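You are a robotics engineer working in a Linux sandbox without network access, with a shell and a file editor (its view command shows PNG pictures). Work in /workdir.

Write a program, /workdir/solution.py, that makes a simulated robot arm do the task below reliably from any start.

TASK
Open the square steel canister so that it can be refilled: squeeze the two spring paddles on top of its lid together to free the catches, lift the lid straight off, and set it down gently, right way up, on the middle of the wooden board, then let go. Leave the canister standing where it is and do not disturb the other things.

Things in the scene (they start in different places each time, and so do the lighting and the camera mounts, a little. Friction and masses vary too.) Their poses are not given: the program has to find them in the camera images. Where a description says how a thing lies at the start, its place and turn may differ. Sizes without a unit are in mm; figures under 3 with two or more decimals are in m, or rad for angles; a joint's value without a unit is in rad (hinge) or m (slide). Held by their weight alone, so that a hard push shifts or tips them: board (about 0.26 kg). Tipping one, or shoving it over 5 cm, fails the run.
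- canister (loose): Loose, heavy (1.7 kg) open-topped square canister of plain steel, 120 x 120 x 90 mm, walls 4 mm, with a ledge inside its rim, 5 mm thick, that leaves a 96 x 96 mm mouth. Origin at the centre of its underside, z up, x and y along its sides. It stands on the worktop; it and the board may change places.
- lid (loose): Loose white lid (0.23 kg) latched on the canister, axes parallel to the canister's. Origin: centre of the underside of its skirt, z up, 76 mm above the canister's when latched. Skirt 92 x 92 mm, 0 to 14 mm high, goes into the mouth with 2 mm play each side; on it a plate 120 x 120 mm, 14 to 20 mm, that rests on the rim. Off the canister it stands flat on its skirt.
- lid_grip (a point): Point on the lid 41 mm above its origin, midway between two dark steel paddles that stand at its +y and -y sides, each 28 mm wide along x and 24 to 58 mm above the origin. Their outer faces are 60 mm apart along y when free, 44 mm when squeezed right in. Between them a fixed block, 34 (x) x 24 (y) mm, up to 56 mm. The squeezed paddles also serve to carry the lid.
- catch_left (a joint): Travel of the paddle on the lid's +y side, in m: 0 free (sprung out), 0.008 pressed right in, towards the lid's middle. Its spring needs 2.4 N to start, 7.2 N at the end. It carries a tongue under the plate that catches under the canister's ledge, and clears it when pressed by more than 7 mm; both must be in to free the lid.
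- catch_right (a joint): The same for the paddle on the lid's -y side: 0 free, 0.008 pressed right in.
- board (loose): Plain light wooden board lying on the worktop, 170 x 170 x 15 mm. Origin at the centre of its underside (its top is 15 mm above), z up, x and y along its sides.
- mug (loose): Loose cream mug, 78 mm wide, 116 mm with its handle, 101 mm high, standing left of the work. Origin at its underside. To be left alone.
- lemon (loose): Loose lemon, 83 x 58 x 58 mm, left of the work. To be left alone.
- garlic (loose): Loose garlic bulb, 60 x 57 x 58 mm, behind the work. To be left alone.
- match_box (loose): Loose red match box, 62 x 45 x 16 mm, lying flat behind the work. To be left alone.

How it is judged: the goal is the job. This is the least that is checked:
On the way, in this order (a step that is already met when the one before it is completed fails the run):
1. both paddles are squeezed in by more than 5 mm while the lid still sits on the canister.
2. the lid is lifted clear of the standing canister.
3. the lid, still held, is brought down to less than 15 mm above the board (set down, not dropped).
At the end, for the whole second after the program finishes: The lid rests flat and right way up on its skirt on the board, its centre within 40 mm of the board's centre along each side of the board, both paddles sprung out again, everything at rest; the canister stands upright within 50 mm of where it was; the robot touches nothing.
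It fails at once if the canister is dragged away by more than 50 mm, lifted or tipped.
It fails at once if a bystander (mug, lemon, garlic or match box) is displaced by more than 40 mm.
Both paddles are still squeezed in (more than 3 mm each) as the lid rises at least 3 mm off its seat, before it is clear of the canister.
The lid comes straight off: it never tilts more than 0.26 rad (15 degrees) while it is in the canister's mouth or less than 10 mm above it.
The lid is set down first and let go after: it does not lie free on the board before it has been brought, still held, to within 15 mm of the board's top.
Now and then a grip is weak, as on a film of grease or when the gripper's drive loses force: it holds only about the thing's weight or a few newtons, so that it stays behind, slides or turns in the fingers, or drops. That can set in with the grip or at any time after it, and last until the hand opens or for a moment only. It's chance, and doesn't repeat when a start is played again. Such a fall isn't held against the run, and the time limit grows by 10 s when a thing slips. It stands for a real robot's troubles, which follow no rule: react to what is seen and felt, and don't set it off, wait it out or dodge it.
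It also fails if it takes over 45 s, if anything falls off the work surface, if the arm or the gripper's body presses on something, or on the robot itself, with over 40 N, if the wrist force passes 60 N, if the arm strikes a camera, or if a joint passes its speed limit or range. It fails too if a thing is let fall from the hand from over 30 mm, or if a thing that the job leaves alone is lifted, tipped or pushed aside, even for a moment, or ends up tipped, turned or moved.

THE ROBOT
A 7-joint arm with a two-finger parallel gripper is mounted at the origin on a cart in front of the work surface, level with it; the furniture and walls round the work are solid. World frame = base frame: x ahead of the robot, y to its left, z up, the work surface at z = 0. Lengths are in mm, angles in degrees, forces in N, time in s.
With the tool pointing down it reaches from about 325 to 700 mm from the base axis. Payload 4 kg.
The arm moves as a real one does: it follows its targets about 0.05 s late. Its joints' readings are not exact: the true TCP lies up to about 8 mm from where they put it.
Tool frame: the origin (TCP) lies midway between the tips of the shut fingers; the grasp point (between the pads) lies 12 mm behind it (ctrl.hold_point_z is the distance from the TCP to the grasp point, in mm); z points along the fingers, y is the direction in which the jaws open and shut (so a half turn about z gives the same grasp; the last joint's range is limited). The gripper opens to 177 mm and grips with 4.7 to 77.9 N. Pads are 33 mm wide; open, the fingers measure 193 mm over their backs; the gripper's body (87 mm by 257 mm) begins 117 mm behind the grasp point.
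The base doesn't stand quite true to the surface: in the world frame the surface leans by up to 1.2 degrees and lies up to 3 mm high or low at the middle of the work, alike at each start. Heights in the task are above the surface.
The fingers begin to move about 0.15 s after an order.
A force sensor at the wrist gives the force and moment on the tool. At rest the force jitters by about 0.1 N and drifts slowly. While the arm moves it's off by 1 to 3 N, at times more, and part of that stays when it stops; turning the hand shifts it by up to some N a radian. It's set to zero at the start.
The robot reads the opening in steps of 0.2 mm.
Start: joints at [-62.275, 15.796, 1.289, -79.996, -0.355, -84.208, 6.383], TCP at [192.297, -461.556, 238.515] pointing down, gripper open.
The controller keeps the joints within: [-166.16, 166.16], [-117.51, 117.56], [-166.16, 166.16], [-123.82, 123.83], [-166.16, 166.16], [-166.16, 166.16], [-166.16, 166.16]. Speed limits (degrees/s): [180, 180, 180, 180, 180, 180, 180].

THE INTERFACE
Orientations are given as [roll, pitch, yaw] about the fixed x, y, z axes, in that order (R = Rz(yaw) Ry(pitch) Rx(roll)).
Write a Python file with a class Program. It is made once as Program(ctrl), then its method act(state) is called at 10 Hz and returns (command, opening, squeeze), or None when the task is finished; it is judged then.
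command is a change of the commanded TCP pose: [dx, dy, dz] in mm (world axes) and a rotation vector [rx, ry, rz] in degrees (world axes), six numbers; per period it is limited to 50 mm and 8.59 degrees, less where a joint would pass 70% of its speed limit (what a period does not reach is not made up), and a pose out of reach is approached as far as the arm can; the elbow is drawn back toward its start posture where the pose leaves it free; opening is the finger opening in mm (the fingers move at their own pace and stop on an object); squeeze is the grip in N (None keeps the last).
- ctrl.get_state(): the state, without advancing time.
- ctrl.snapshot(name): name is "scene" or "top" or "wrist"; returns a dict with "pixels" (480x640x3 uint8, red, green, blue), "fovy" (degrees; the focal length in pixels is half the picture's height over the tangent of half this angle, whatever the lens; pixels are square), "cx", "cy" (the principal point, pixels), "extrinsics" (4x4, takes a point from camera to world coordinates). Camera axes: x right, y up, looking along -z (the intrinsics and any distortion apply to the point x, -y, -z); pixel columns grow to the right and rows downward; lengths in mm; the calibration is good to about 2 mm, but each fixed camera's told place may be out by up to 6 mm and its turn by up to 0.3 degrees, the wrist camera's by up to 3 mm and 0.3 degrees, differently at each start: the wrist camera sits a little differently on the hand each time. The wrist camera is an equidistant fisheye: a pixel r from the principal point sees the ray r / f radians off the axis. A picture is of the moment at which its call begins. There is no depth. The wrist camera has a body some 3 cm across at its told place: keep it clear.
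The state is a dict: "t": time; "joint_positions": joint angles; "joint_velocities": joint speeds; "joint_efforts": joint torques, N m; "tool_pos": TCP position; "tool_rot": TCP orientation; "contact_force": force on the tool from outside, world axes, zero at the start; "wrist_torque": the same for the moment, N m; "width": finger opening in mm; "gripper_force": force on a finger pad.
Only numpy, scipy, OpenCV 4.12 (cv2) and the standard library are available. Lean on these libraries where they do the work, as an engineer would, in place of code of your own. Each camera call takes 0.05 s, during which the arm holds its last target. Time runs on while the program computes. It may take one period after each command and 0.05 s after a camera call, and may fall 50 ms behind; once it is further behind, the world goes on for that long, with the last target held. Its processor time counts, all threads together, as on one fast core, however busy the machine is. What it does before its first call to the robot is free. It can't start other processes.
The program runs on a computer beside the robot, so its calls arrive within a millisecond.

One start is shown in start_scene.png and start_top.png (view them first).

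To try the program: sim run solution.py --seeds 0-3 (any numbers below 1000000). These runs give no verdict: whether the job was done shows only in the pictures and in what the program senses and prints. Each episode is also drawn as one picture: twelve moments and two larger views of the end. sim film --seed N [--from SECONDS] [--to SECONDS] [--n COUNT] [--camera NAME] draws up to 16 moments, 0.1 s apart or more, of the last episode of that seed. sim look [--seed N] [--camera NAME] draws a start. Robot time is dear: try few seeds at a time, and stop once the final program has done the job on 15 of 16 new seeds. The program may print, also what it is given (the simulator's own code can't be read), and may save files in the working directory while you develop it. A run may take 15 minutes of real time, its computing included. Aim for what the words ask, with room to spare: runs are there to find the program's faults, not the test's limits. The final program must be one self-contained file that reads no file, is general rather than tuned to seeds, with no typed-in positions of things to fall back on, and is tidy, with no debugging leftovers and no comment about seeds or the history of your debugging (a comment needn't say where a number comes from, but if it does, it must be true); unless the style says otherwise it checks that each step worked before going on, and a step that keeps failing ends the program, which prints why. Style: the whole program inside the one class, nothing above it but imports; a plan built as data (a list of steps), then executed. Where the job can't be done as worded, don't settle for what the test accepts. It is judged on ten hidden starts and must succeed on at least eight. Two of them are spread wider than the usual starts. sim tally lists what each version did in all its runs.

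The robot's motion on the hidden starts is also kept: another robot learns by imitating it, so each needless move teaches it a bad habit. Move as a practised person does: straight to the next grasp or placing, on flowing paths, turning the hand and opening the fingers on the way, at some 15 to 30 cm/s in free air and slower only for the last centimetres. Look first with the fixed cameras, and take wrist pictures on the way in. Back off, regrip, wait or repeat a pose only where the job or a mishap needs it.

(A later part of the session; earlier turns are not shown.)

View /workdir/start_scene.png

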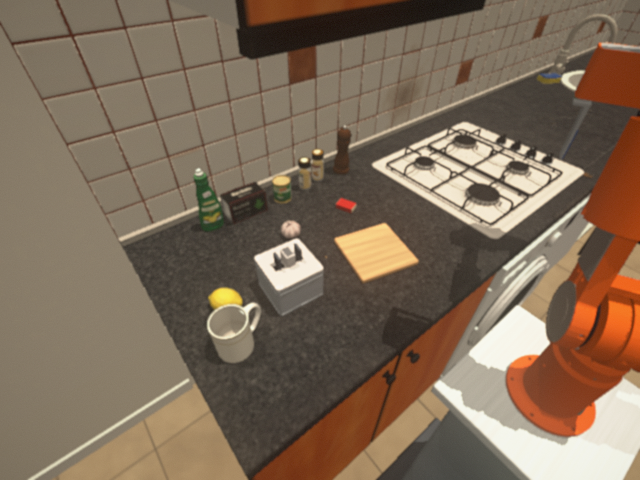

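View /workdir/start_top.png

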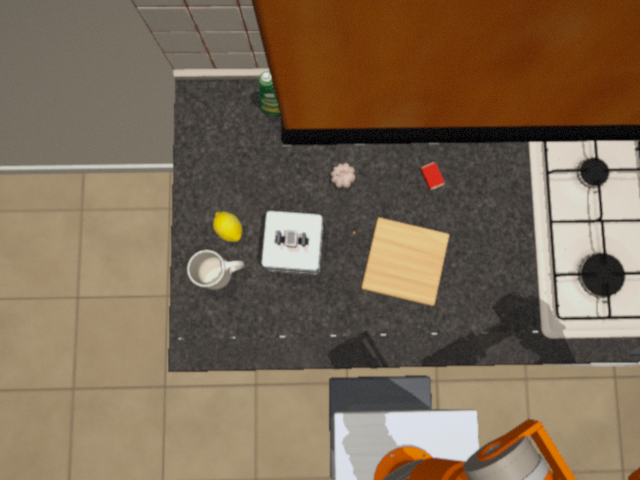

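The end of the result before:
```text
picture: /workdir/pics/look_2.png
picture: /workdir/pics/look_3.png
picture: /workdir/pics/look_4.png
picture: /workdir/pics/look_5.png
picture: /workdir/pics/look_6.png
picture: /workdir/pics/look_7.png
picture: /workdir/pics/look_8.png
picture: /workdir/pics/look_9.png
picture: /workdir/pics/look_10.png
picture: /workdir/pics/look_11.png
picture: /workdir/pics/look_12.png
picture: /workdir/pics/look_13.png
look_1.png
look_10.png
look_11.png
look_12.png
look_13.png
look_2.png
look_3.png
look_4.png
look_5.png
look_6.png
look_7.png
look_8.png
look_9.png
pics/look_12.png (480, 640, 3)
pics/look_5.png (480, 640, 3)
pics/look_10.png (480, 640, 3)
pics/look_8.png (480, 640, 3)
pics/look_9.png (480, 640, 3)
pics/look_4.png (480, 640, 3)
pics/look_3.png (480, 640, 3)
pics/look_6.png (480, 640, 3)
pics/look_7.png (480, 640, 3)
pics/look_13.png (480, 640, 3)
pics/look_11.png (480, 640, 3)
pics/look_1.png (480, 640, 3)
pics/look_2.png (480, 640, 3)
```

```bash
cd /workdir; python3 -c "
import cv2,numpy as np
I=[cv2.imread('pics/look_%d.png'%i)[80:400,120:620] for i in range(2,14)]
cv2.imwrite('dev/m.png',np.vstack([np.hstack(I[i:i+3]) for i in range(0,12,3)]))"
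```

View /workdir/dev/m.png

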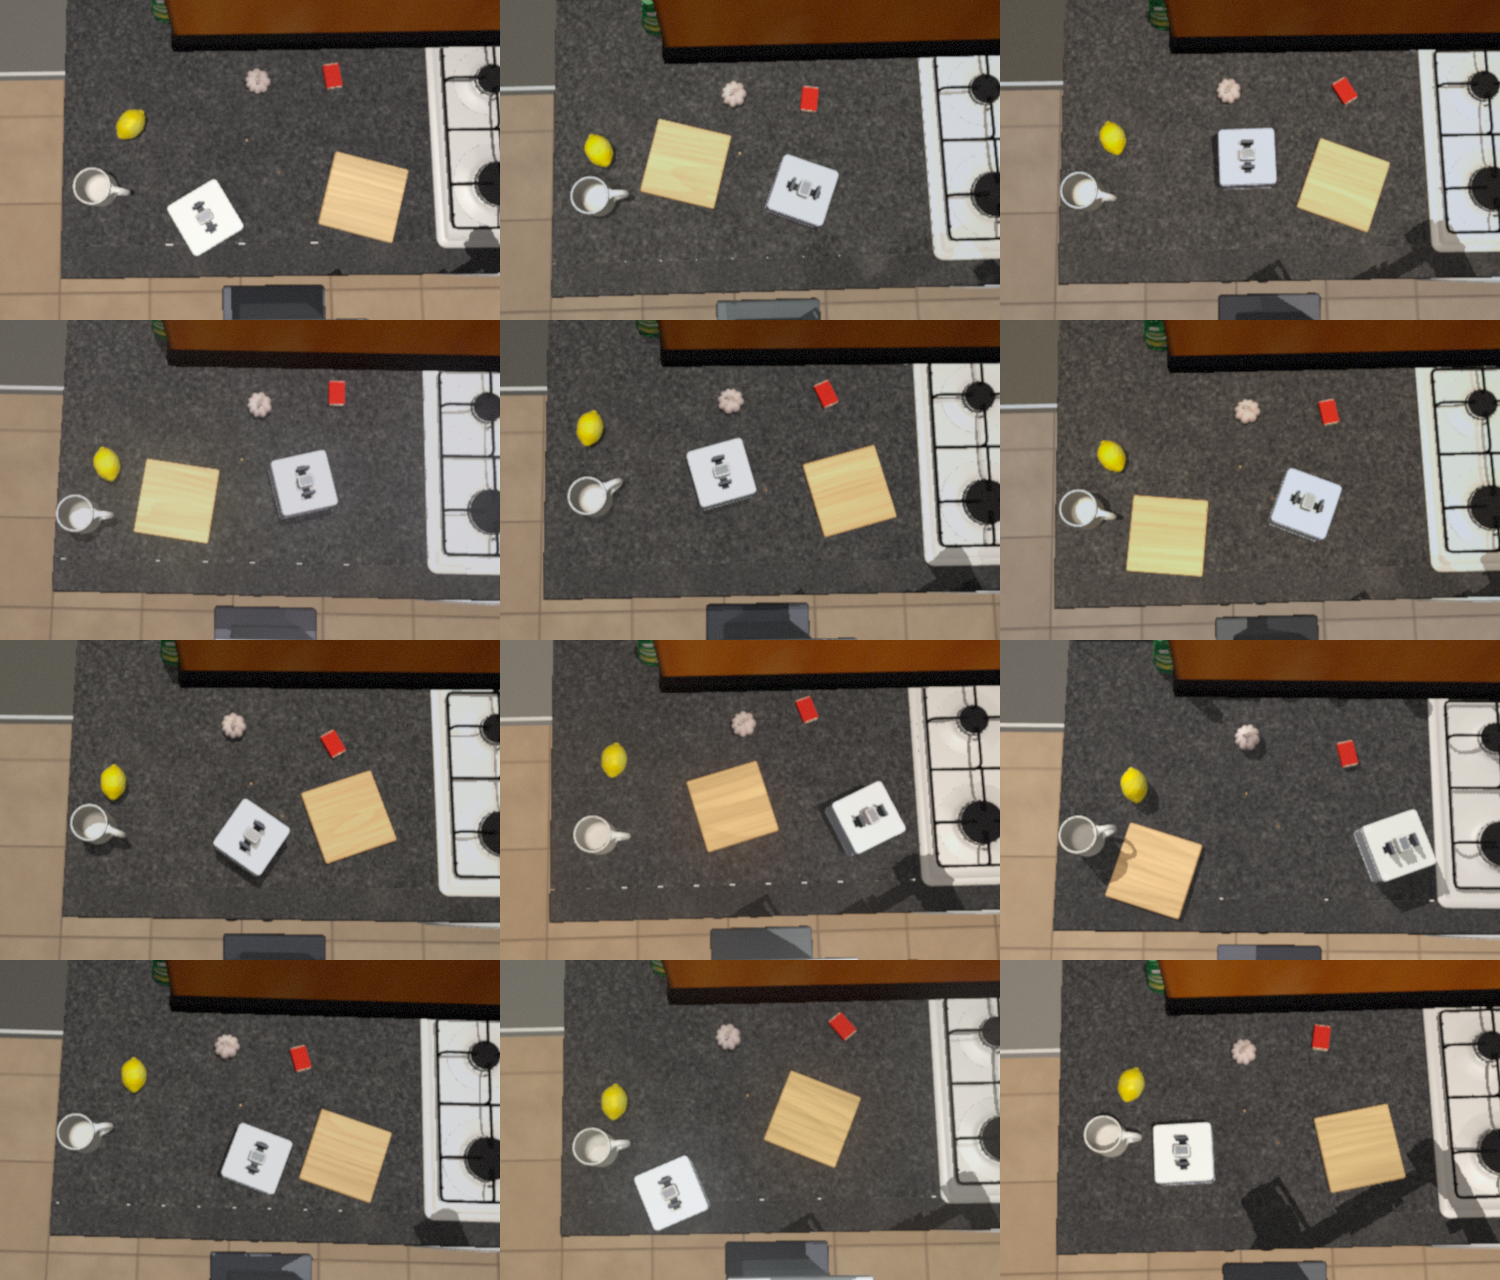

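```bash
cd /workdir; python3 -c "
import cv2,numpy as np,pickle,glob
d=pickle.load(open(sorted(glob.glob('dev/p_*'))[0],'rb'))
a=np.hstack([d['scene']['pixels'],d['top']['pixels']])[...,::-1]
z=cv2.resize(cv2.imread('start_scene.png')[220:320,230:350],None,fx=5.333,fy=4.8,interpolation=cv2.INTER_CUBIC)
y=cv2.resize(cv2.imread('start_top.png')[195:285,235:355],(640,480),interpolation=cv2.INTER_CUBIC)
cv2.imwrite('dev/m.png',np.vstack([a,np.hstack([z,y])]))"
```

View /workdir/dev/m.png

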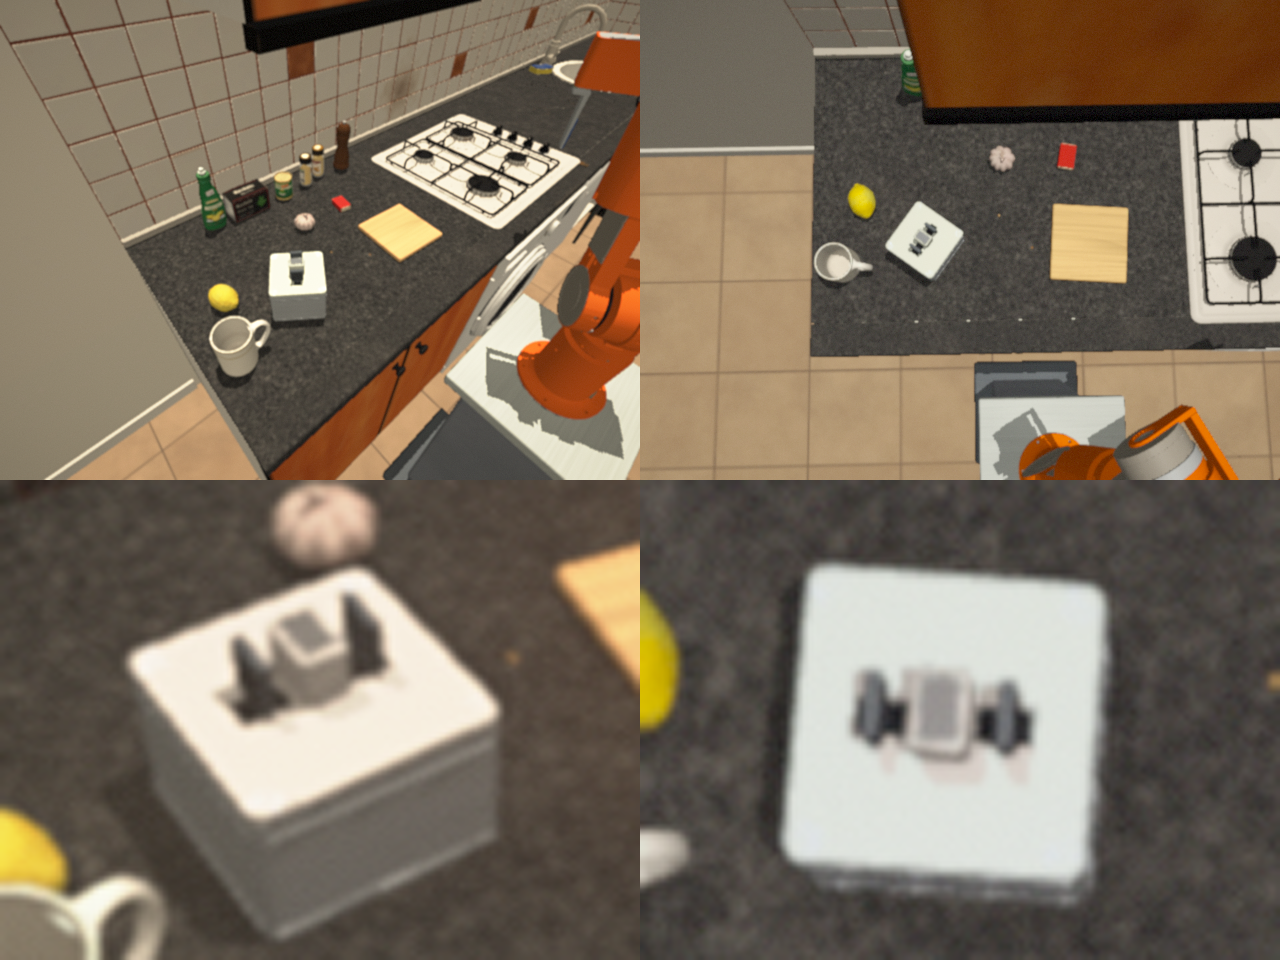

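```bash
cd /workdir; cat > dev/tri.py <<'E'
import numpy as np,pickle,glob
d=pickle.load(open(sorted(glob.glob('dev/p_*'))[0],'rb'))
def ray(c,u,v):
    f=240/np.tan(np.radians(c['fovy']/2));E=np.array(c['extrinsics'])
    r=E[:3,:3]@[(u-c['cx'])/f,-(v-c['cy'])/f,-1];return E[:3,3],r/np.linalg.norm(r)
def tri(a,b):
    (p,u),(q,v)=ray(d['scene'],*a),ray(d['top'],*b)
    t=np.linalg.lstsq(np.c_[u,-v],q-p,rcond=None)[0];print(p+t[0]*u,q+t[1]*v)
tri((258,53),(285,123)); tri((297,272),(285,241)); tri((400,231),(450,243))
E
python3 dev/tri.py
cat > solution.py <<'E'
import cv2
import numpy as np
from scipy.optimize import least_squares
from scipy.spatial.transform import Rotation, Slerp


class Program:
    """Takes the latched lid off the canister and sets it down on the board.

    A pose is a pair (position in mm, Rotation). The pose of the lid or the board is that of the
    middle of its top face.
    """

    PERIOD = 0.1
    UP = np.array([0.0, 0.0, 1.0])

    LID_SIDE, LID_HEIGHT, LATCHED_TOP = 120.0, 20.0, 96.0
    GRIP_ABOVE_TOP = 21.0
    BOARD_SIDE, BOARD_TOP = 170.0, 15.0
    WORK_CENTRE, WORK_SIZE = (500.0, 50.0), (620.0, 900.0)

    def __init__(self, ctrl):
        cv2.setNumThreads(1)
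        self.ctrl = ctrl
        self.state = None
        self.target = None
        self.velocity = np.zeros(3)
        self.opening, self.squeeze = None, None
        self.run = self.execute()

    def act(self, state):
        self.state = state
        if self.target is None:
            self.target = self.tool()
            self.opening = state["width"]
        return next(self.run, None)

    def execute(self):
        top = self.look("top")
        self.lid = self.find_lid(top, [self.LATCHED_TOP], self.WORK_CENTRE, self.WORK_SIZE)
        self.board = self.find_board(top)
        print(self.lid[0], self.lid[1].as_euler("xyz", degrees=True), self.board[0])
        pos, rot = self.grasp_pose()
        self.opening = 90
        start = self.target[0]
        above = pos + 110 * self.UP
        mid = (start + above) / 2
        mid[:2] *= (np.linalg.norm(start[:2]) + np.linalg.norm(above[:2])) / 2 / np.linalg.norm(mid[:2])
        bend = 2 * mid - (start + above) / 2
        yield from self.glide([bend + 30 * self.UP, above + 60 * self.UP, above], rot, 280, 100)
        self.look("wrist")
        yield from self.glide([pos + 50 * self.UP], rot, 150, 80)
        self.look("wrist")
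        yield from self.glide([pos + 35 * self.UP], rot, 100, 0)
        for _ in range(5):
            yield self.command(*self.target)
        self.look("wrist")

    # ---------------------------------------------------------------- motion

    def tool(self):
        return np.array(self.state["tool_pos"]), Rotation.from_euler("xyz", self.state["tool_rot"], degrees=True)

    def grasp_pose(self):
        centre, rot = self.lid
        pos = centre + rot.apply(self.UP) * (self.GRIP_ABOVE_TOP - self.ctrl.hold_point_z)
        options = [rot * Rotation.from_euler(axis, 180, degrees=True) for axis in "xy"]
        return pos, max(options, key=lambda r: r.apply([1, 0, 0])[:2] @ pos[:2])

    def command(self, pos, rot):
        step = pos - self.target[0]
        turn = (rot * self.target[1].inv()).as_rotvec(degrees=True)
        self.target, self.velocity = (pos, rot), step / self.PERIOD
        return np.r_[step, turn], self.opening, self.squeeze

    def glide(self, points, rot, speed, end_speed=0.0, accel=600.0):
        """Follow the Bezier curve with these control points, carrying on from the present speed."""
        curve = np.array([self.target[0], *points])[:, None, :]
        u = np.linspace(0, 1, 200)[:, None]
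        while len(curve) > 1:
            curve = (1 - u) * curve[:-1] + u * curve[1:]
        curve = curve[0]
        arc = np.r_[0, np.cumsum(np.linalg.norm(np.diff(curve, axis=0), axis=1))]
        v = np.minimum(np.sqrt(self.velocity @ self.velocity + 2 * accel * arc),
                       np.sqrt(end_speed ** 2 + 2 * accel * (arc[-1] - arc))).clip(1e-3, speed)
        time = np.r_[1e-9, 1e-9 + np.cumsum(2 * np.diff(arc) / (v[1:] + v[:-1]))]
        turn = Slerp([0, 1], Rotation.concatenate([self.target[1], rot]))
        turn_time = 1.5 * np.degrees((rot * self.target[1].inv()).magnitude()) / 75
        count = max(1, round(time[-1] / self.PERIOD), int(np.ceil(turn_time / self.PERIOD)))
        for k in np.arange(1, count + 1) / count:
            pos = np.array([np.interp(k * time[-1], time, axis) for axis in curve.T])
            yield self.command(pos, turn(k * k * (3 - 2 * k)))

    # ---------------------------------------------------------------- vision

    def look(self, name):
        view = dict(self.ctrl.snapshot(name))
        view["fisheye"] = name == "wrist"
        red, green, blue = cv2.split(view["pixels"].astype(np.float32))
        view["white"] = np.minimum(np.minimum(red, green), blue)
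        view["wood"] = np.minimum(red, 1.3 * green) - blue
        return view

    @staticmethod
    def project(view, points):
        frame = np.asarray(view["extrinsics"])
        p = (points - frame[:3, 3]) @ frame[:3, :3] * [1, -1, -1]
        focal = view["pixels"].shape[0] / 2 / np.tan(np.radians(view["fovy"]) / 2)
        if view["fisheye"]:
            r = np.hypot(p[..., 0], p[..., 1]) + 1e-9
            scale = np.arctan2(r, p[..., 2]) / r
        else:
            scale = 1 / p[..., 2]
        return p[..., :2] * (focal * scale)[..., None] + [view["cx"], view["cy"]]

    def sample(self, view, channel, points):
        pixels = self.project(view, points).astype(np.float32)
        return cv2.remap(view[channel], pixels, None, cv2.INTER_LINEAR, borderMode=cv2.BORDER_REPLICATE)

    def search(self, view, channel, pattern, side, height, centre, size):
        """Best match of a pattern on a level plane: (score, pose)."""
        cell = side / 24
        xs, ys = (np.arange(c - s / 2, c + s / 2, cell) for c, s in zip(centre, size))
        grid = np.stack(np.broadcast_arrays(xs[:, None], ys[None, :], height), axis=-1)
        plan = self.sample(view, channel, grid)
        x, y = np.mgrid[-18:19, -18:19] * cell
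        best = (-1.0, None)
        for yaw in np.radians(np.arange(0, 180, 10)):
            c, s = np.cos(yaw), np.sin(yaw)
            template = cv2.GaussianBlur(pattern(abs(c * x + s * y), abs(c * y - s * x)).astype(np.float32), (3, 3), 0)
            _, score, _, (j, i) = cv2.minMaxLoc(cv2.matchTemplate(plan, template, cv2.TM_CCOEFF_NORMED))
            if score > best[0]:
                best = (score, (grid[i + 18, j + 18], Rotation.from_euler("z", yaw)))
        return best

    def fit_square(self, view, channel, side, pose, free, reaches=(12, 5, 2.5)):
        """Fit the outline of a bright square face; free indexes (x, y, z, rx, ry, rz)."""
        outward = np.repeat([[1.0, 0, 0], [0, 1, 0], [-1, 0, 0], [0, -1, 0]], 20, axis=0)
        along = np.cross(self.UP, outward)
        outline = side * (outward / 2 + along * np.tile(np.linspace(-0.42, 0.42, 20), 4)[:, None])

        def moved(change):
            full = np.zeros(6)
            full[free] = change
            return pose[0] + full[:3], Rotation.from_rotvec(full[3:], degrees=True) * pose[1]

        def errors(change):
            pos, rot = moved(change)
            return np.sum((self.project(view, pos + rot.apply(outline)) - edges) * normals, axis=1)[clear]

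        for reach in reaches:
            points, out = pose[0] + pose[1].apply(outline), pose[1].apply(outward)
            offsets = np.linspace(-reach, reach, 41)
            profile = self.sample(view, channel, points[:, None] + offsets[:, None] * out[:, None])
            fall = -np.gradient(cv2.GaussianBlur(profile, (7, 1), 0), axis=1)
            edges = self.project(view, points + offsets[fall.argmax(axis=1), None] * out)
            clear = profile[:, :20].max(axis=1) - profile[:, 20:].min(axis=1) > 25
            if clear.sum() < 20:
                return 0.0, pose
            tangents = self.project(view, points + pose[1].apply(along)) - self.project(view, points)
            normals = tangents[:, ::-1] * [1, -1] / np.linalg.norm(tangents, axis=1, keepdims=True)
            fit = least_squares(errors, np.zeros(len(free)), loss="cauchy", f_scale=0.7, max_nfev=12)
            pose = moved(fit.x)
        return np.sum(abs(fit.fun) < 1.0) / len(outline), pose

    def find_lid(self, view, heights, centre, size):
        half = self.LID_SIDE / 2
        pattern = lambda x, y: (np.maximum(x, y) < half) * (1.0 - 0.7 * ((x < 12) & (y < 36)))
        score, pose = max((self.search(view, "white", pattern, self.LID_SIDE, h, centre, size) for h in heights),
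                          key=lambda match: match[0])
        support, pose = self.fit_square(view, "white", self.LID_SIDE, pose, [0, 1, 5])
        print("lid", score, support)
        return pose

    def find_board(self, view):
        pattern = lambda x, y: np.maximum(x, y) < self.BOARD_SIDE / 2
        score, pose = self.search(view, "wood", pattern, self.BOARD_SIDE, self.BOARD_TOP, self.WORK_CENTRE, self.WORK_SIZE)
        support, pose = self.fit_square(view, "wood", self.BOARD_SIDE, pose, [0, 1, 5])
        print("board", score, support)
        return pose
E
cat > dev/logger.py <<'E'


import pickle as _pk, time as _tm
_Base = Program
class _Ctrl:
    def __init__(s, c, log): s.c, s.log, s.hold_point_z = c, log, c.hold_point_z
    def get_state(s): return s.c.get_state()
    def snapshot(s, n):
        st = s.c.get_state(); v = s.c.snapshot(n); s.log['pics'].append((n, st, dict(v))); return v
class Program(_Base):
    def __init__(s, c):
        s.log = dict(pics=[], rows=[]); super().__init__(_Ctrl(c, s.log))
    def act(s, st):
        t0 = _tm.process_time()
        try: r = super().act(st)
        except Exception:
            import traceback; traceback.print_exc(); r = None
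        s.log['rows'].append(dict(st=st, cmd=r, tp=s.target[0].copy(), tr=s.target[1].as_rotvec(), cpu=_tm.process_time()-t0, step=getattr(s,'step',None)))
        if r is None or st['t'] > 43:
            _pk.dump(s.log, open('/workdir/dev/log_%d.pkl' % _tm.time_ns(), 'wb'))
        return r
E
cat > dev/off.py <<'E'
import sys,pickle,glob,cv2,time,numpy as np
sys.path.insert(0,'/workdir')
from solution import *
np.set_printoptions(precision=2,suppress=True,linewidth=200)
class C:
    hold_point_z=11.5
    def snapshot(s,n): return s.v
c=C();P=Program(c)
def view(n,v): c.v=v; return P.look(n)
def sh(p): return np.r_[p[0],p[1].as_euler('xyz',degrees=True)]
def logs(): return [pickle.load(open(f,'rb')) for f in sorted(glob.glob('/workdir/dev/log_*'))]
def draw(img,v,pose,side,col=(255,0,0)):
    h=side/2;q=np.array([[h,h,0],[-h,h,0],[-h,-h,0],[h,-h,0],[h,h,0]])
    pts=np.vstack([np.linspace(q[i],q[i+1],10) for i in range(4)])
    for L in (pts,np.array([[0,-30.,0],[0,30,0]])):
        cv2.polylines(img,[(P.project(v,pose[0]+pose[1].apply(L))*16).astype(np.int32)],False,col,1,cv2.LINE_AA,4)
E
cat > dev/t1.py <<'E'
from off import *
d=pickle.load(open(sorted(glob.glob('/workdir/dev/p_*'))[0],'rb'))
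I=[]
for i in range(2,14):
    v=dict(d['top']);v['pixels']=cv2.imread('/workdir/pics/look_%d.png'%i)[...,::-1].copy()
    t=time.process_time();v=view('top',v);l=P.find_lid(v,[96.],P.WORK_CENTRE,P.WORK_SIZE);b=P.find_board(v);print(sh(l),sh(b),time.process_time()-t)
    im=v['pixels'].copy();draw(im,v,l,120);draw(im,v,b,170,(0,0,255));I.append(im[80:400,120:620,::-1])
cv2.imwrite('/workdir/dev/m.png',np.vstack([np.hstack(I[i:i+3]) for i in range(0,12,3)]))
E
python3 dev/t1.py
```

View /workdir/dev/m.png

```text
[604.26303615 225.55807888 503.9272092 ] [605.44262731 227.2337737  504.48782618]
[484.27215474 272.86617874 103.957985  ] [482.00913015 270.5413411  103.42196555]
[484.42267331 -88.31280054   2.08064913] [482.97789137 -89.23358318   2.05698186]
lid 0.9785710573196411 1.0
board 0.9663232564926147 1.0
[364.69 189.51  96.     0.     0.   119.92] [ 406.11 -156.72   15.      0.      0.     74.26] 0.05696030800000007
lid 0.9688079953193665 0.9875
board 0.9484622478485107 1.0
[417.74 -15.04  96.     0.     0.   159.95] [488.36 234.21  15.     0.     0.    75.38] 0.05322656800000014
lid 0.968657910823822 0.9875
board 0.9621157646179199 0.875
[490.04  99.8   96.     0.     0.    91.03] [ 434.36 -114.28   15.      0.      0.     69.7 ] 0.05600903800000001
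lid 0.9744374752044678 1.0
board 0.9642338156700134 1.0
[474.88 -19.27  96.     0.     0.   101.5 ] [450.31 254.89  15.     0.     0.    79.97] 0.04758452099999988
lid 0.9571233987808228 1.0
board 0.9615203738212585 1.0
[499.94 153.94  96.     0.     0.   104.53] [ 464.66 -128.53   15.      0.      0.     14.56] 0.05148043800000002
lid 0.9646923542022705 1.0
board 0.9477598071098328 1.0
[431.08 -22.56  96.     0.     0.   158.7 ] [373.43 275.63  15.     0.     0.    84.52] 0.0478880220000002
lid 0.9497232437133789 1.0
board 0.9782202243804932 1.0
[405.84  92.11  96.     0.     0.    53.95] [ 451.45 -125.71   15.      0.      0.     17.57] 0.05400859299999983
lid 0.9391961097717285 1.0
board 0.9769449234008789 0.9375
[ 442.   -152.78   96.      0.      0.     24.77] [480.63 130.83  15.     0.     0.    15.91] 0.060664037000000004
lid 0.7790685296058655 0.9875
board 0.9714282751083374 1.0
[ 382.33 -213.27   96.      0.      0.     18.38] [341.33 305.65  15.     0.     0.    71.2 ] 0.055206433000000166
lid 0.9619576930999756 1.0
board 0.9823479652404785 0.925
[402.18  81.95  96.     0.     0.    67.91] [ 409.81 -117.13   15.      0.      0.     69.86] 0.06822616000000004
lid 0.9727450013160706 1.0
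board 0.9789746403694153 1.0
[334.02 260.74  96.     0.     0.   111.83] [493.06 -47.55  15.     0.     0.    67.02] 0.05364026200000027
lid 0.9361516833305359 0.925
board 0.9750010967254639 1.0
[417.21 234.87  96.     0.     0.    92.51] [ 426.13 -148.67   15.      0.      0.     10.45] 0.06707009899999994
```

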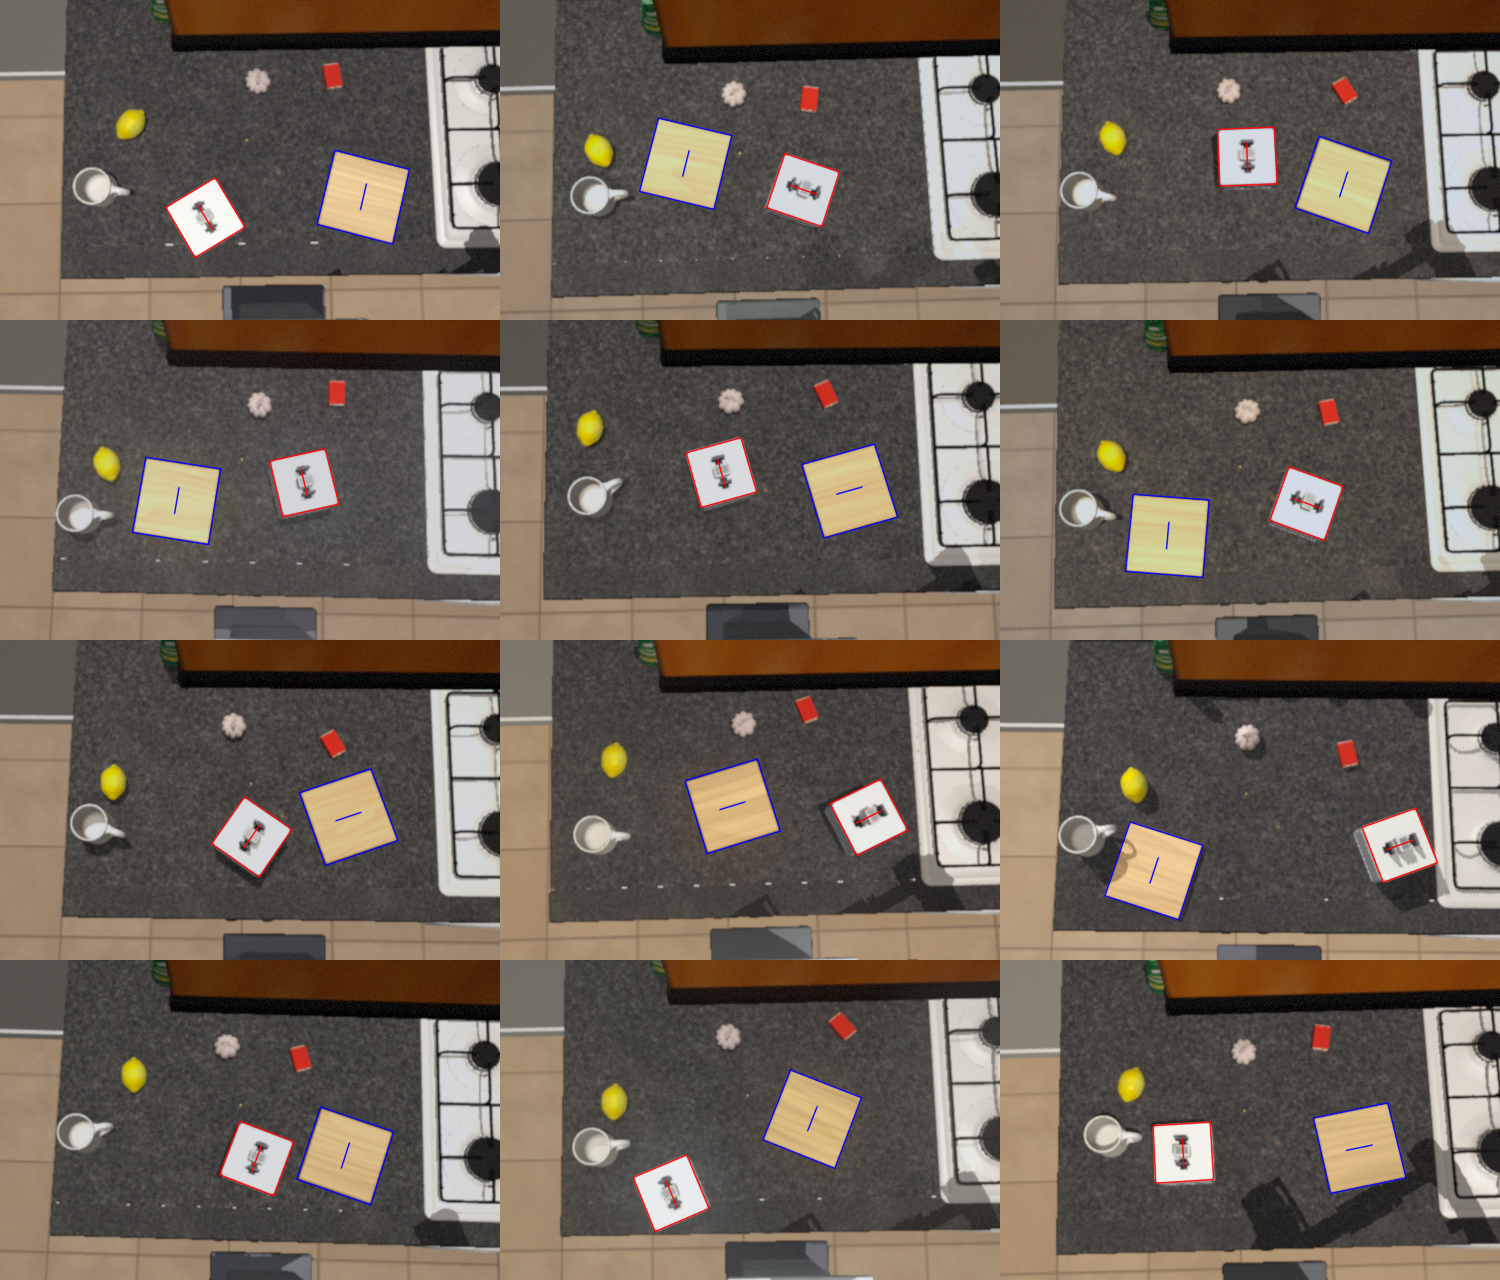

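```bash
cd /workdir; cat > dev/go.sh <<'E'
#!/bin/bash
cd /workdir; cat solution.py dev/logger.py > dev/logged.py; sim run dev/logged.py --seeds $1
E
chmod +x dev/go.sh; dev/go.sh 7; dev/go.sh 11; sim film --seed 7 --from 2 --n 4
```

```text
seed 7: ran (5.5 s)
  peaks (forces smoothed over 0.04 s; joint_speed as a share of its limit): {'wrist_N': 2.52, 'joint_speed': 0.22}
  printed:
    lid 0.9590318202972412 0.9625
    board 0.9543089270591736 1.0
    [510.62650112 136.02076967  96.        ] [  0.           0.         105.13310656] [ 477.52361844 -149.02248103   15.        ]
seed 7 drawn, picture: /workdir/pics/film_3_7.png
1 run
seed 11: ran (4.4 s)
  peaks (forces smoothed over 0.04 s; joint_speed as a share of its limit): {'wrist_N': 2.49, 'joint_speed': 0.22}
  printed:
    lid 0.7831842303276062 0.9875
    board 0.9790083169937134 1.0
    [ 424.6317033  -209.72084126   96.        ] [ 0.          0.         19.64029313] [372.14448988 308.15755737  15.        ]
seed 11 drawn, picture: /workdir/pics/film_4_11.png
1 run
picture: /workdir/pics/part_0_7.png
```

View /workdir/pics/film_3_7.png

```bash
cd /workdir; cat > dev/t2.py <<'E'
from off import *
I=[]
for L in logs():
    v=view('top',L['pics'][0][2]);l=P.find_lid(v,[96.],P.WORK_CENTRE,P.WORK_SIZE);print('top',sh(l))
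    row=[]
    for n,st,v in L['pics'][1:]:
        v=view(n,v);t=time.process_time()
        s,p=P.fit_square(v,'white',120,l,[0,1,2,5],(18,6,2.5));s2,p2=P.fit_square(v,'white',120,p,[0,1,2,3,4,5],(2.5,))
        print(st['t'],st['tool_pos'],s,sh(p),s2,sh(p2),time.process_time()-t)
        R=Rotation.from_euler('xyz',st['tool_rot'],degrees=True);print('   cam in tool',R.inv().apply(np.array(v['extrinsics'])[:3,3]-st['tool_pos']))
        im=v['pixels'].copy();draw(im,v,p,120);row.append(im[...,::-1])
    I.append(np.hstack(row))
    for r in L['rows']: print(round(r['st']['t'],2),r['st']['tool_pos'],r['tp'],r['st']['contact_force'],round(r['st']['width'],1),r['st']['joint_positions'].round(0),round(r['cpu'],3))
cv2.imwrite('/workdir/dev/m.png',np.vstack(I))
E
python3 dev/t2.py
```

View /workdir/dev/m.png

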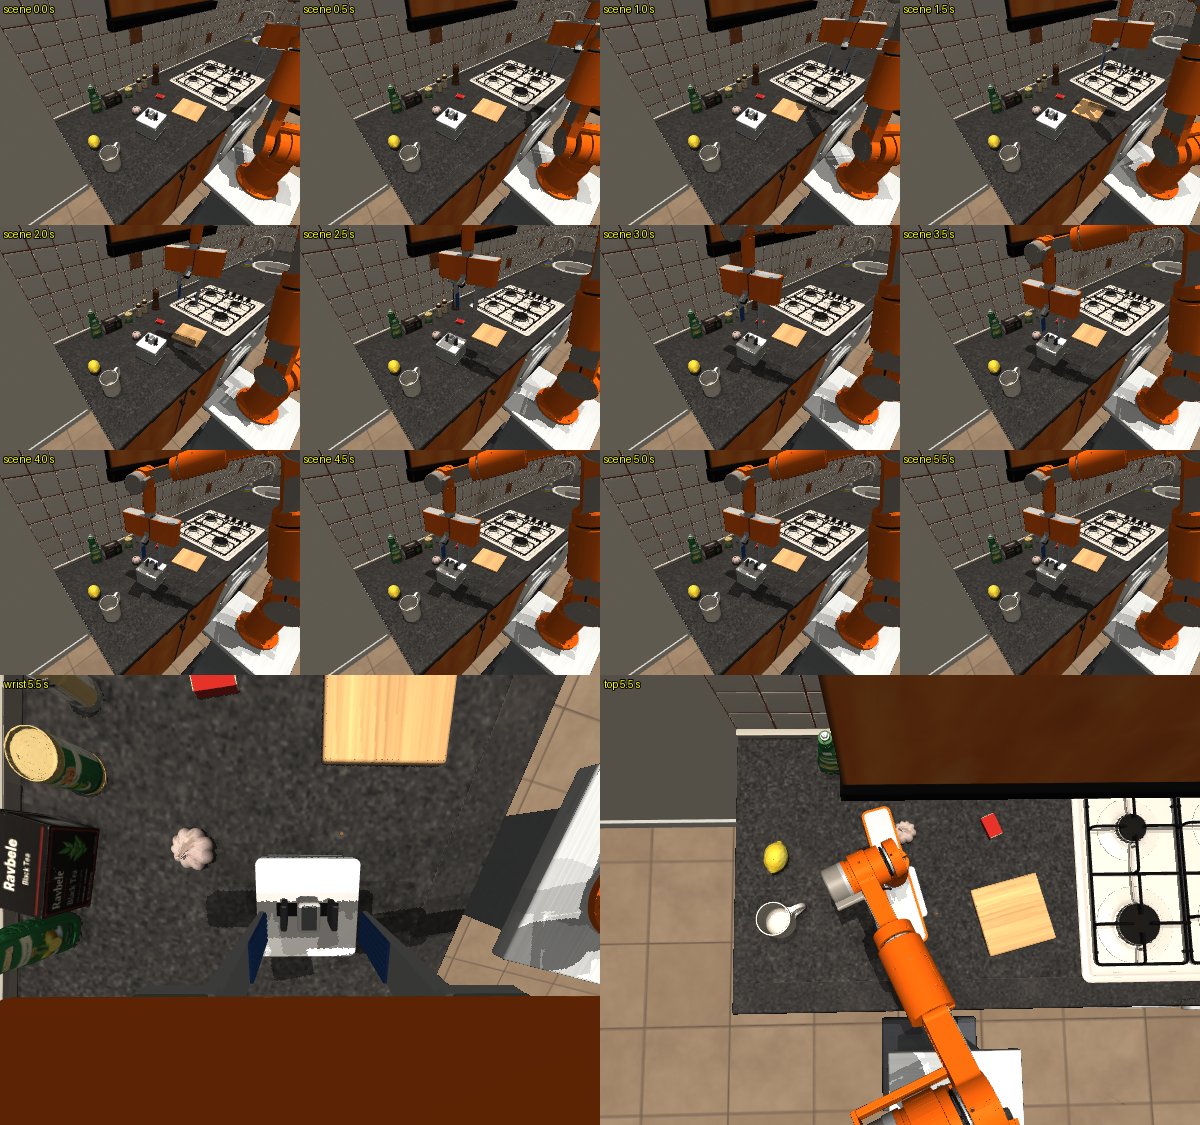

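```text
lid 0.9590318202972412 0.9625
top [510.63 136.02  96.     0.     0.   105.13]
2.95 [507.4  136.47 225.6 ] 1.0 [512.07 131.51 100.37   0.     0.   104.57] 1.0 [512.09 131.44 100.2    0.    -0.67 104.58] 0.015281671999999968
   cam in tool [  81.54  -12.2  -225.23]
3.4 [508.16 133.64 164.78] 0.85 [512.15 131.52  99.58   0.     0.   104.67] 0.85 [511.95 131.45  99.46  -1.04  -0.43 104.58] 0.01626786899999999
   cam in tool [  81.54  -12.21 -225.23]
4.15 [507.16 133.75 143.62] 0.8625 [512.17 131.51  99.55   0.     0.   104.69] 0.875 [511.9  131.38  99.3   -1.25  -0.47 104.61] 0.02525675000000005
   cam in tool [  81.55  -12.2  -225.23]
0.0 [ 195.07 -459.55  234.86] [ 199.07 -457.53  235.07] [0. 0. 0.] 177.3 [-62.  16.   1. -80.  -0. -84.   6.] 0.085
0.15 [ 195.51 -459.32  234.74] [ 206.17 -453.87  235.45] [ 0.21 -0.23 -0.76] 177.3 [-62.  16.   1. -80.  -0. -84.   7.] 0.0
0.25 [ 198.67 -457.88  235.71] [ 219.84 -446.54  236.19] [-0.84 -0.99 -0.37] 173.0 [-62.  16.   1. -80.  -0. -84.   8.] 0.0
0.35 [ 209.88 -452.86  237.8 ] [ 238.63 -435.79  237.25] [-0.19 -0.14 -0.82] 155.8 [-60.  16.   2. -80.  -0. -84.   9.] 0.0
0.45 [ 228.24 -443.68  239.32] [ 261.8  -421.35  238.62] [-0.08 -0.89 -0.01] 136.0 [-59.  15.   3. -80.  -1. -84.  12.] 0.0
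0.55 [ 249.88 -430.74  240.61] [ 285.25 -405.25  240.07] [-0.63 -0.96 -0.43] 116.2 [-56.  15.   3. -80.  -1. -84.  15.] 0.0
0.65 [ 274.14 -414.84  242.07] [ 307.9  -388.06  241.54] [-0.59 -1.03 -2.  ] 96.6 [-54.  15.   4. -81.  -1. -85.  19.] 0.0
0.75 [ 298.72 -396.89  243.55] [ 329.68 -369.77  243.02] [ 0.49 -0.29 -0.53] 90.8 [-51.  15.   5. -81.  -1. -85.  23.] 0.0
0.85 [ 320.67 -379.    245.03] [ 350.51 -350.41  244.5 ] [-0.01 -0.5  -0.3 ] 90.1 [-48.  14.   6. -81.  -1. -85.  26.] 0.0
0.95 [ 341.69 -359.76  246.3 ] [ 370.31 -330.    245.96] [ 0.04 -0.32  0.39] 90.1 [-46.  14.   7. -81.  -2. -85.  30.] 0.0
1.05 [ 361.49 -339.34  247.33] [ 389.   -308.56  247.39] [ 0.88 -1.16 -0.35] 90.1 [-43.  14.   8. -81.  -2. -85.  34.] 0.001
1.15 [ 380.01 -317.83  248.17] [ 406.51 -286.15  248.78] [ 1.59  0.4  -1.4 ] 90.1 [-40.  14.   8. -81.  -2. -86.  38.] 0.0
1.25 [ 397.25 -295.33  248.87] [ 422.8  -262.82  250.1 ] [ 0.41 -0.14 -1.05] 90.1 [-37.  14.   9. -81.  -2. -86.  42.] 0.0
1.35 [ 413.82 -272.31  250.1 ] [ 437.8  -238.65  251.32] [-0.49 -0.64 -0.53] 90.1 [-35.  14.  10. -81.  -2. -86.  46.] 0.0
1.45 [ 429.24 -248.47  251.37] [ 451.49 -213.71  252.44] [ 2.04 -0.63 -0.22] 90.1 [-32.  14.  11. -80.  -3. -86.  50.] 0.0
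1.55 [ 443.35 -223.82  252.53] [ 463.85 -188.07  253.42] [ 0.65 -1.81  0.56] 90.1 [-29.  14.  11. -80.  -3. -86.  53.] 0.0
1.65 [ 456.13 -198.46  253.62] [ 474.86 -161.82  254.23] [-1.37  0.04 -0.09] 90.1 [-27.  14.  12. -80.  -3. -87.  57.] 0.0
1.75 [ 467.56 -172.46  254.78] [ 484.53 -135.04  254.84] [ 1.03 -1.67  0.71] 90.1 [-24.  14.  13. -80.  -3. -87.  61.] 0.0
1.85 [ 477.64 -145.89  256.  ] [ 492.86 -107.81  255.21] [-0.68 -1.68 -0.32] 90.1 [-21.  14.  13. -80.  -3. -87.  65.] 0.0
1.95 [ 486.36 -118.84  257.3 ] [499.87 -80.21 255.29] [ 1.9   0.8  -2.16] 90.1 [-18.  14.  14. -80.  -4. -87.  69.] 0.0
2.05 [493.8  -91.41 258.31] [505.57 -52.31 255.02] [ 1.78 -0.57 -0.27] 90.1 [-15.  14.  15. -79.  -4. -87.  72.] 0.0
2.15 [499.89 -63.65 258.33] [509.99 -24.19 254.31] [ 1.19 -0.54 -2.11] 90.1 [-13.  14.  15. -79.  -4. -87.  76.] 0.0
2.25 [504.72 -35.66 257.84] [513.15   4.08 253.05] [-1.12 -0.25 -0.31] 90.1 [-10.  14.  16. -79.  -4. -87.  80.] 0.0
2.35 [508.13  -7.51 256.84] [515.05  32.42 251.06] [ 0.25  0.2  -0.64] 90.1 [ -7.  15.  16. -79.  -4. -87.  83.] 0.0
2.45 [509.8   20.62 255.18] [515.7   60.73 248.02] [1.4  0.22 0.27] 90.1 [ -4.  15.  17. -79.  -5. -87.  87.] 0.0
2.55 [510.27  48.67 252.6 ] [515.08  88.8  243.34] [ 0.05 -0.66 -0.05] 90.1 [ -1.  15.  17. -79.  -5. -87.  91.] 0.0
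2.65 [510.46  76.83 248.97] [513.39 113.45 236.42] [ 0.55 -0.57 -0.05] 90.1 [  2.  16.  18. -79.  -5. -87.  94.] 0.0
2.75 [510.65 103.66 244.52] [511.49 130.27 226.99] [ 2.4  -0.55  0.09] 90.1 [  4.  16.  18. -79.  -5. -86.  97.] 0.0
2.85 [508.79 124.68 236.39] [510.63 136.02 215.5 ] [ 0.91 -0.37 -0.89] 90.1 [  7.  17.  18. -79.  -5. -85. 100.] 0.0
2.95 [507.4  136.47 225.6 ] [510.63 136.02 199.76] [0.31 0.15 0.27] 90.1 [  8.  17.  18. -80.  -5. -83. 101.] 0.024
3.1 [508.39 135.57 211.54] [510.63 136.02 183.65] [ 1.23 -1.03 -0.52] 90.1 [  9.  17.  17. -82.  -5. -81. 101.] 0.0
3.2 [508.21 134.18 194.98] [510.63 136.02 167.56] [ 0.83 -1.42 -0.32] 90.1 [  9.  18.  16. -84.  -5. -79. 101.] 0.0
3.3 [508.35 133.89 178.8 ] [510.63 136.02 155.5 ] [ 0.3  -1.19 -0.22] 90.1 [ 10.  18.  15. -86.  -5. -77. 101.] 0.0
3.4 [508.16 133.64 164.78] [510.63 136.02 144.58] [-0.24 -0.5   0.26] 90.1 [ 10.  19.  14. -87.  -5. -75. 101.] 0.011
3.55 [508.63 133.84 153.92] [510.63 136.02 140.5 ] [0.19 0.5  0.17] 90.1 [ 11.  19.  14. -88.  -5. -73. 101.] 0.001
3.65 [507.67 133.82 145.85] [510.63 136.02 140.5 ] [ 0.02 -0.19 -0.81] 90.1 [ 11.  20.  13. -89.  -5. -72. 100.] 0.0
3.75 [507.86 133.88 144.06] [510.63 136.02 140.5 ] [ 0.3  -0.37 -0.29] 90.1 [ 12.  20.  13. -89.  -5. -72. 100.] 0.0
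3.85 [507.08 133.63 143.59] [510.63 136.02 140.5 ] [ 0.2  -0.46 -0.3 ] 90.1 [ 12.  20.  12. -89.  -5. -72. 100.] 0.0
3.95 [506.35 133.4  143.05] [510.63 136.02 140.5 ] [-0.03 -0.59 -0.43] 90.1 [ 12.  20.  12. -89.  -5. -72. 100.] 0.0
4.05 [506.68 133.55 143.27] [510.63 136.02 140.5 ] [ 0.5  -0.07 -0.54] 90.1 [ 13.  20.  11. -89.  -4. -72. 100.] 0.0
4.15 [507.16 133.75 143.62] [510.63 136.02 140.5 ] [ 0.06 -0.38 -0.32] 90.1 [ 13.  20.  11. -89.  -4. -72. 100.] 0.018
lid 0.7831842303276062 0.9875
top [ 424.63 -209.72   96.      0.      0.     19.64]
1.85 [ 423.33 -209.52  225.28] 0.7 [ 436.8  -219.28  105.27    0.      0.     19.16] 0.6875 [ 436.72 -219.13  104.39   -0.38    0.85   19.21] 0.02499793699999997
   cam in tool [  81.55  -12.2  -225.22]
2.3 [ 421.82 -210.88  165.02] 0.8625 [ 433.15 -219.02   93.2     0.      0.     19.3 ] 0.875 [ 433.31 -219.15   92.61    1.3     1.92   19.08] 0.029168705000000017
   cam in tool [  81.55  -12.2  -225.22]
3.05 [ 421.26 -211.65  143.67] 0.5 [ 433.01 -207.81  101.97    0.      0.     19.17] 0.5125 [ 433.2  -208.42   96.56   -0.31    5.86   19.13] 0.025506846000000083
   cam in tool [  81.55  -12.2  -225.22]
0.0 [ 195.07 -459.55  234.86] [ 197.32 -458.38  235.15] [0. 0. 0.] 177.3 [-62.  16.   1. -80.  -0. -84.   6.] 0.076
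0.15 [ 195.37 -459.39  234.74] [ 203.7  -454.97  235.99] [-0.28 -0.19 -0.47] 177.3 [-62.  16.   2. -80.  -0. -84.   6.] 0.0
0.25 [ 197.25 -458.85  235.89] [ 214.27 -448.98  237.41] [-0.34 -0.7  -0.65] 173.0 [-62.  16.   2. -80.  -0. -84.   5.] 0.0
0.35 [ 204.41 -455.1   238.89] [ 228.78 -440.08  239.39] [ 0.61 -1.25 -0.03] 155.8 [-61.  16.   2. -80.  -1. -84.   4.] 0.0
0.45 [ 219.2  -447.47  241.28] [ 246.9  -427.78  241.92] [-0.35 -0.8  -0.36] 136.0 [-60.  15.   3. -80.  -1. -84.   2.] 0.0
0.55 [ 237.15 -436.12  243.57] [ 266.88 -412.64  244.73] [-0.3  -0.17 -0.57] 116.2 [-59.  15.   5. -81.  -1. -85.  -1.] 0.0
0.65 [ 256.19 -422.33  246.35] [ 286.09 -396.39  247.4 ] [ 1.08  1.06 -1.07] 96.6 [-57.  14.   6. -81.  -1. -85.  -4.] 0.0
0.75 [ 276.9  -405.82  249.18] [ 304.48 -379.19  249.85] [ 0.7  -0.78 -1.19] 90.8 [-56.  13.   8. -81.  -2. -85.  -7.] 0.0
0.85 [ 296.65 -388.22  251.78] [ 322.05 -361.1   251.99] [ 2.25 -1.45 -0.01] 90.1 [-54.  13.   9. -82.  -2. -85. -11.] 0.0
0.95 [ 314.37 -370.49  254.1 ] [ 338.81 -342.23  253.72] [ 1.72 -0.85 -0.84] 90.1 [-52.  12.  11. -82.  -2. -86. -15.] 0.0
1.05 [ 331.45 -351.83  256.05] [ 354.76 -322.62  254.89] [ 0.65  0.4  -0.11] 90.1 [-50.  12.  12. -83.  -2. -86. -19.] 0.0
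1.15 [ 347.71 -332.41  257.5 ] [ 369.9  -302.36  255.3 ] [ 1.31 -0.17 -1.83] 90.1 [-48.  11.  13. -83.  -2. -86. -23.] 0.0
1.25 [ 363.09 -312.26  258.28] [ 384.22 -281.51  254.63] [ 0.77  1.57 -0.59] 90.1 [-46.  11.  15. -83.  -2. -86. -26.] 0.0
1.35 [ 376.99 -291.15  258.1 ] [ 397.65 -260.2   252.31] [ 1.47 -0.48 -0.99] 90.1 [-44.  10.  16. -84.  -3. -86. -30.] 0.0
1.45 [ 390.3  -269.78  256.53] [ 409.88 -238.97  247.23] [ 2.54 -1.13 -0.84] 90.1 [-42.  10.  17. -85.  -3. -86. -32.] 0.0
1.55 [ 403.03 -248.44  252.7 ] [ 418.87 -221.82  238.57] [ 1.37  0.87 -0.28] 90.1 [-40.  10.  18. -86.  -3. -85. -34.] 0.0
1.65 [ 413.57 -229.1   245.65] [ 423.61 -211.98  226.62] [ 1.6   1.12 -0.29] 90.1 [-38.  10.  18. -87.  -3. -84. -35.] 0.0
1.75 [ 420.16 -215.86  235.63] [ 424.63 -209.72  215.5 ] [1.9  0.89 0.54] 90.1 [-36.  10.  18. -88.  -3. -82. -36.] 0.001
1.85 [ 423.33 -209.52  225.28] [ 424.63 -209.72  200.29] [2.41 0.72 0.34] 90.1 [-35.  10.  18. -90.  -3. -81. -36.] 0.011
2.0 [ 421.78 -210.67  211.97] [ 424.63 -209.72  184.  ] [1.98 0.48 0.21] 90.1 [-34.  10.  17. -91.  -3. -79. -37.] 0.0
2.1 [ 421.71 -210.76  195.62] [ 424.63 -209.72  167.73] [1.95 0.74 0.94] 90.1 [-34.  11.  16. -93.  -3. -76. -37.] 0.0
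2.2 [ 421.76 -210.89  179.18] [ 424.63 -209.72  155.5 ] [ 2.07  0.56 -1.13] 90.1 [-33.  11.  16. -95.  -3. -74. -37.] 0.0
2.3 [ 421.82 -210.88  165.02] [ 424.63 -209.72  144.58] [ 1.8  -0.06  0.16] 90.1 [-32.  12.  15. -96.  -3. -72. -37.] 0.011
2.45 [ 422.22 -211.5   153.92] [ 424.63 -209.72  140.5 ] [2.06 0.41 0.73] 90.1 [-32.  12.  14. -98.  -3. -70. -37.] 0.0
2.55 [ 421.98 -211.77  146.05] [ 424.63 -209.72  140.5 ] [1.6  0.73 0.06] 90.1 [-31.  13.  13. -98.  -3. -69. -37.] 0.0
2.65 [ 421.73 -212.41  144.21] [ 424.63 -209.72  140.5 ] [2.26 0.54 0.16] 90.1 [-31.  13.  13. -98.  -3. -69. -37.] 0.0
2.75 [ 420.88 -212.02  143.62] [ 424.63 -209.72  140.5 ] [ 1.63  0.93 -0.2 ] 90.1 [-30.  13.  12. -98.  -3. -69. -37.] 0.0
2.85 [ 420.22 -211.5   143.05] [ 424.63 -209.72  140.5 ] [ 1.59  0.87 -0.25] 90.1 [-30.  13.  12. -98.  -3. -69. -37.] 0.0
2.95 [ 420.74 -211.56  143.35] [ 424.63 -209.72  140.5 ] [1.88 0.76 0.16] 90.1 [-29.  13.  11. -98.  -3. -69. -37.] 0.0
3.05 [ 421.26 -211.65  143.67] [ 424.63 -209.72  140.5 ] [ 1.82  0.91 -0.03] 90.1 [-29.  13.  11. -98.  -3. -69. -37.] 0.009
```

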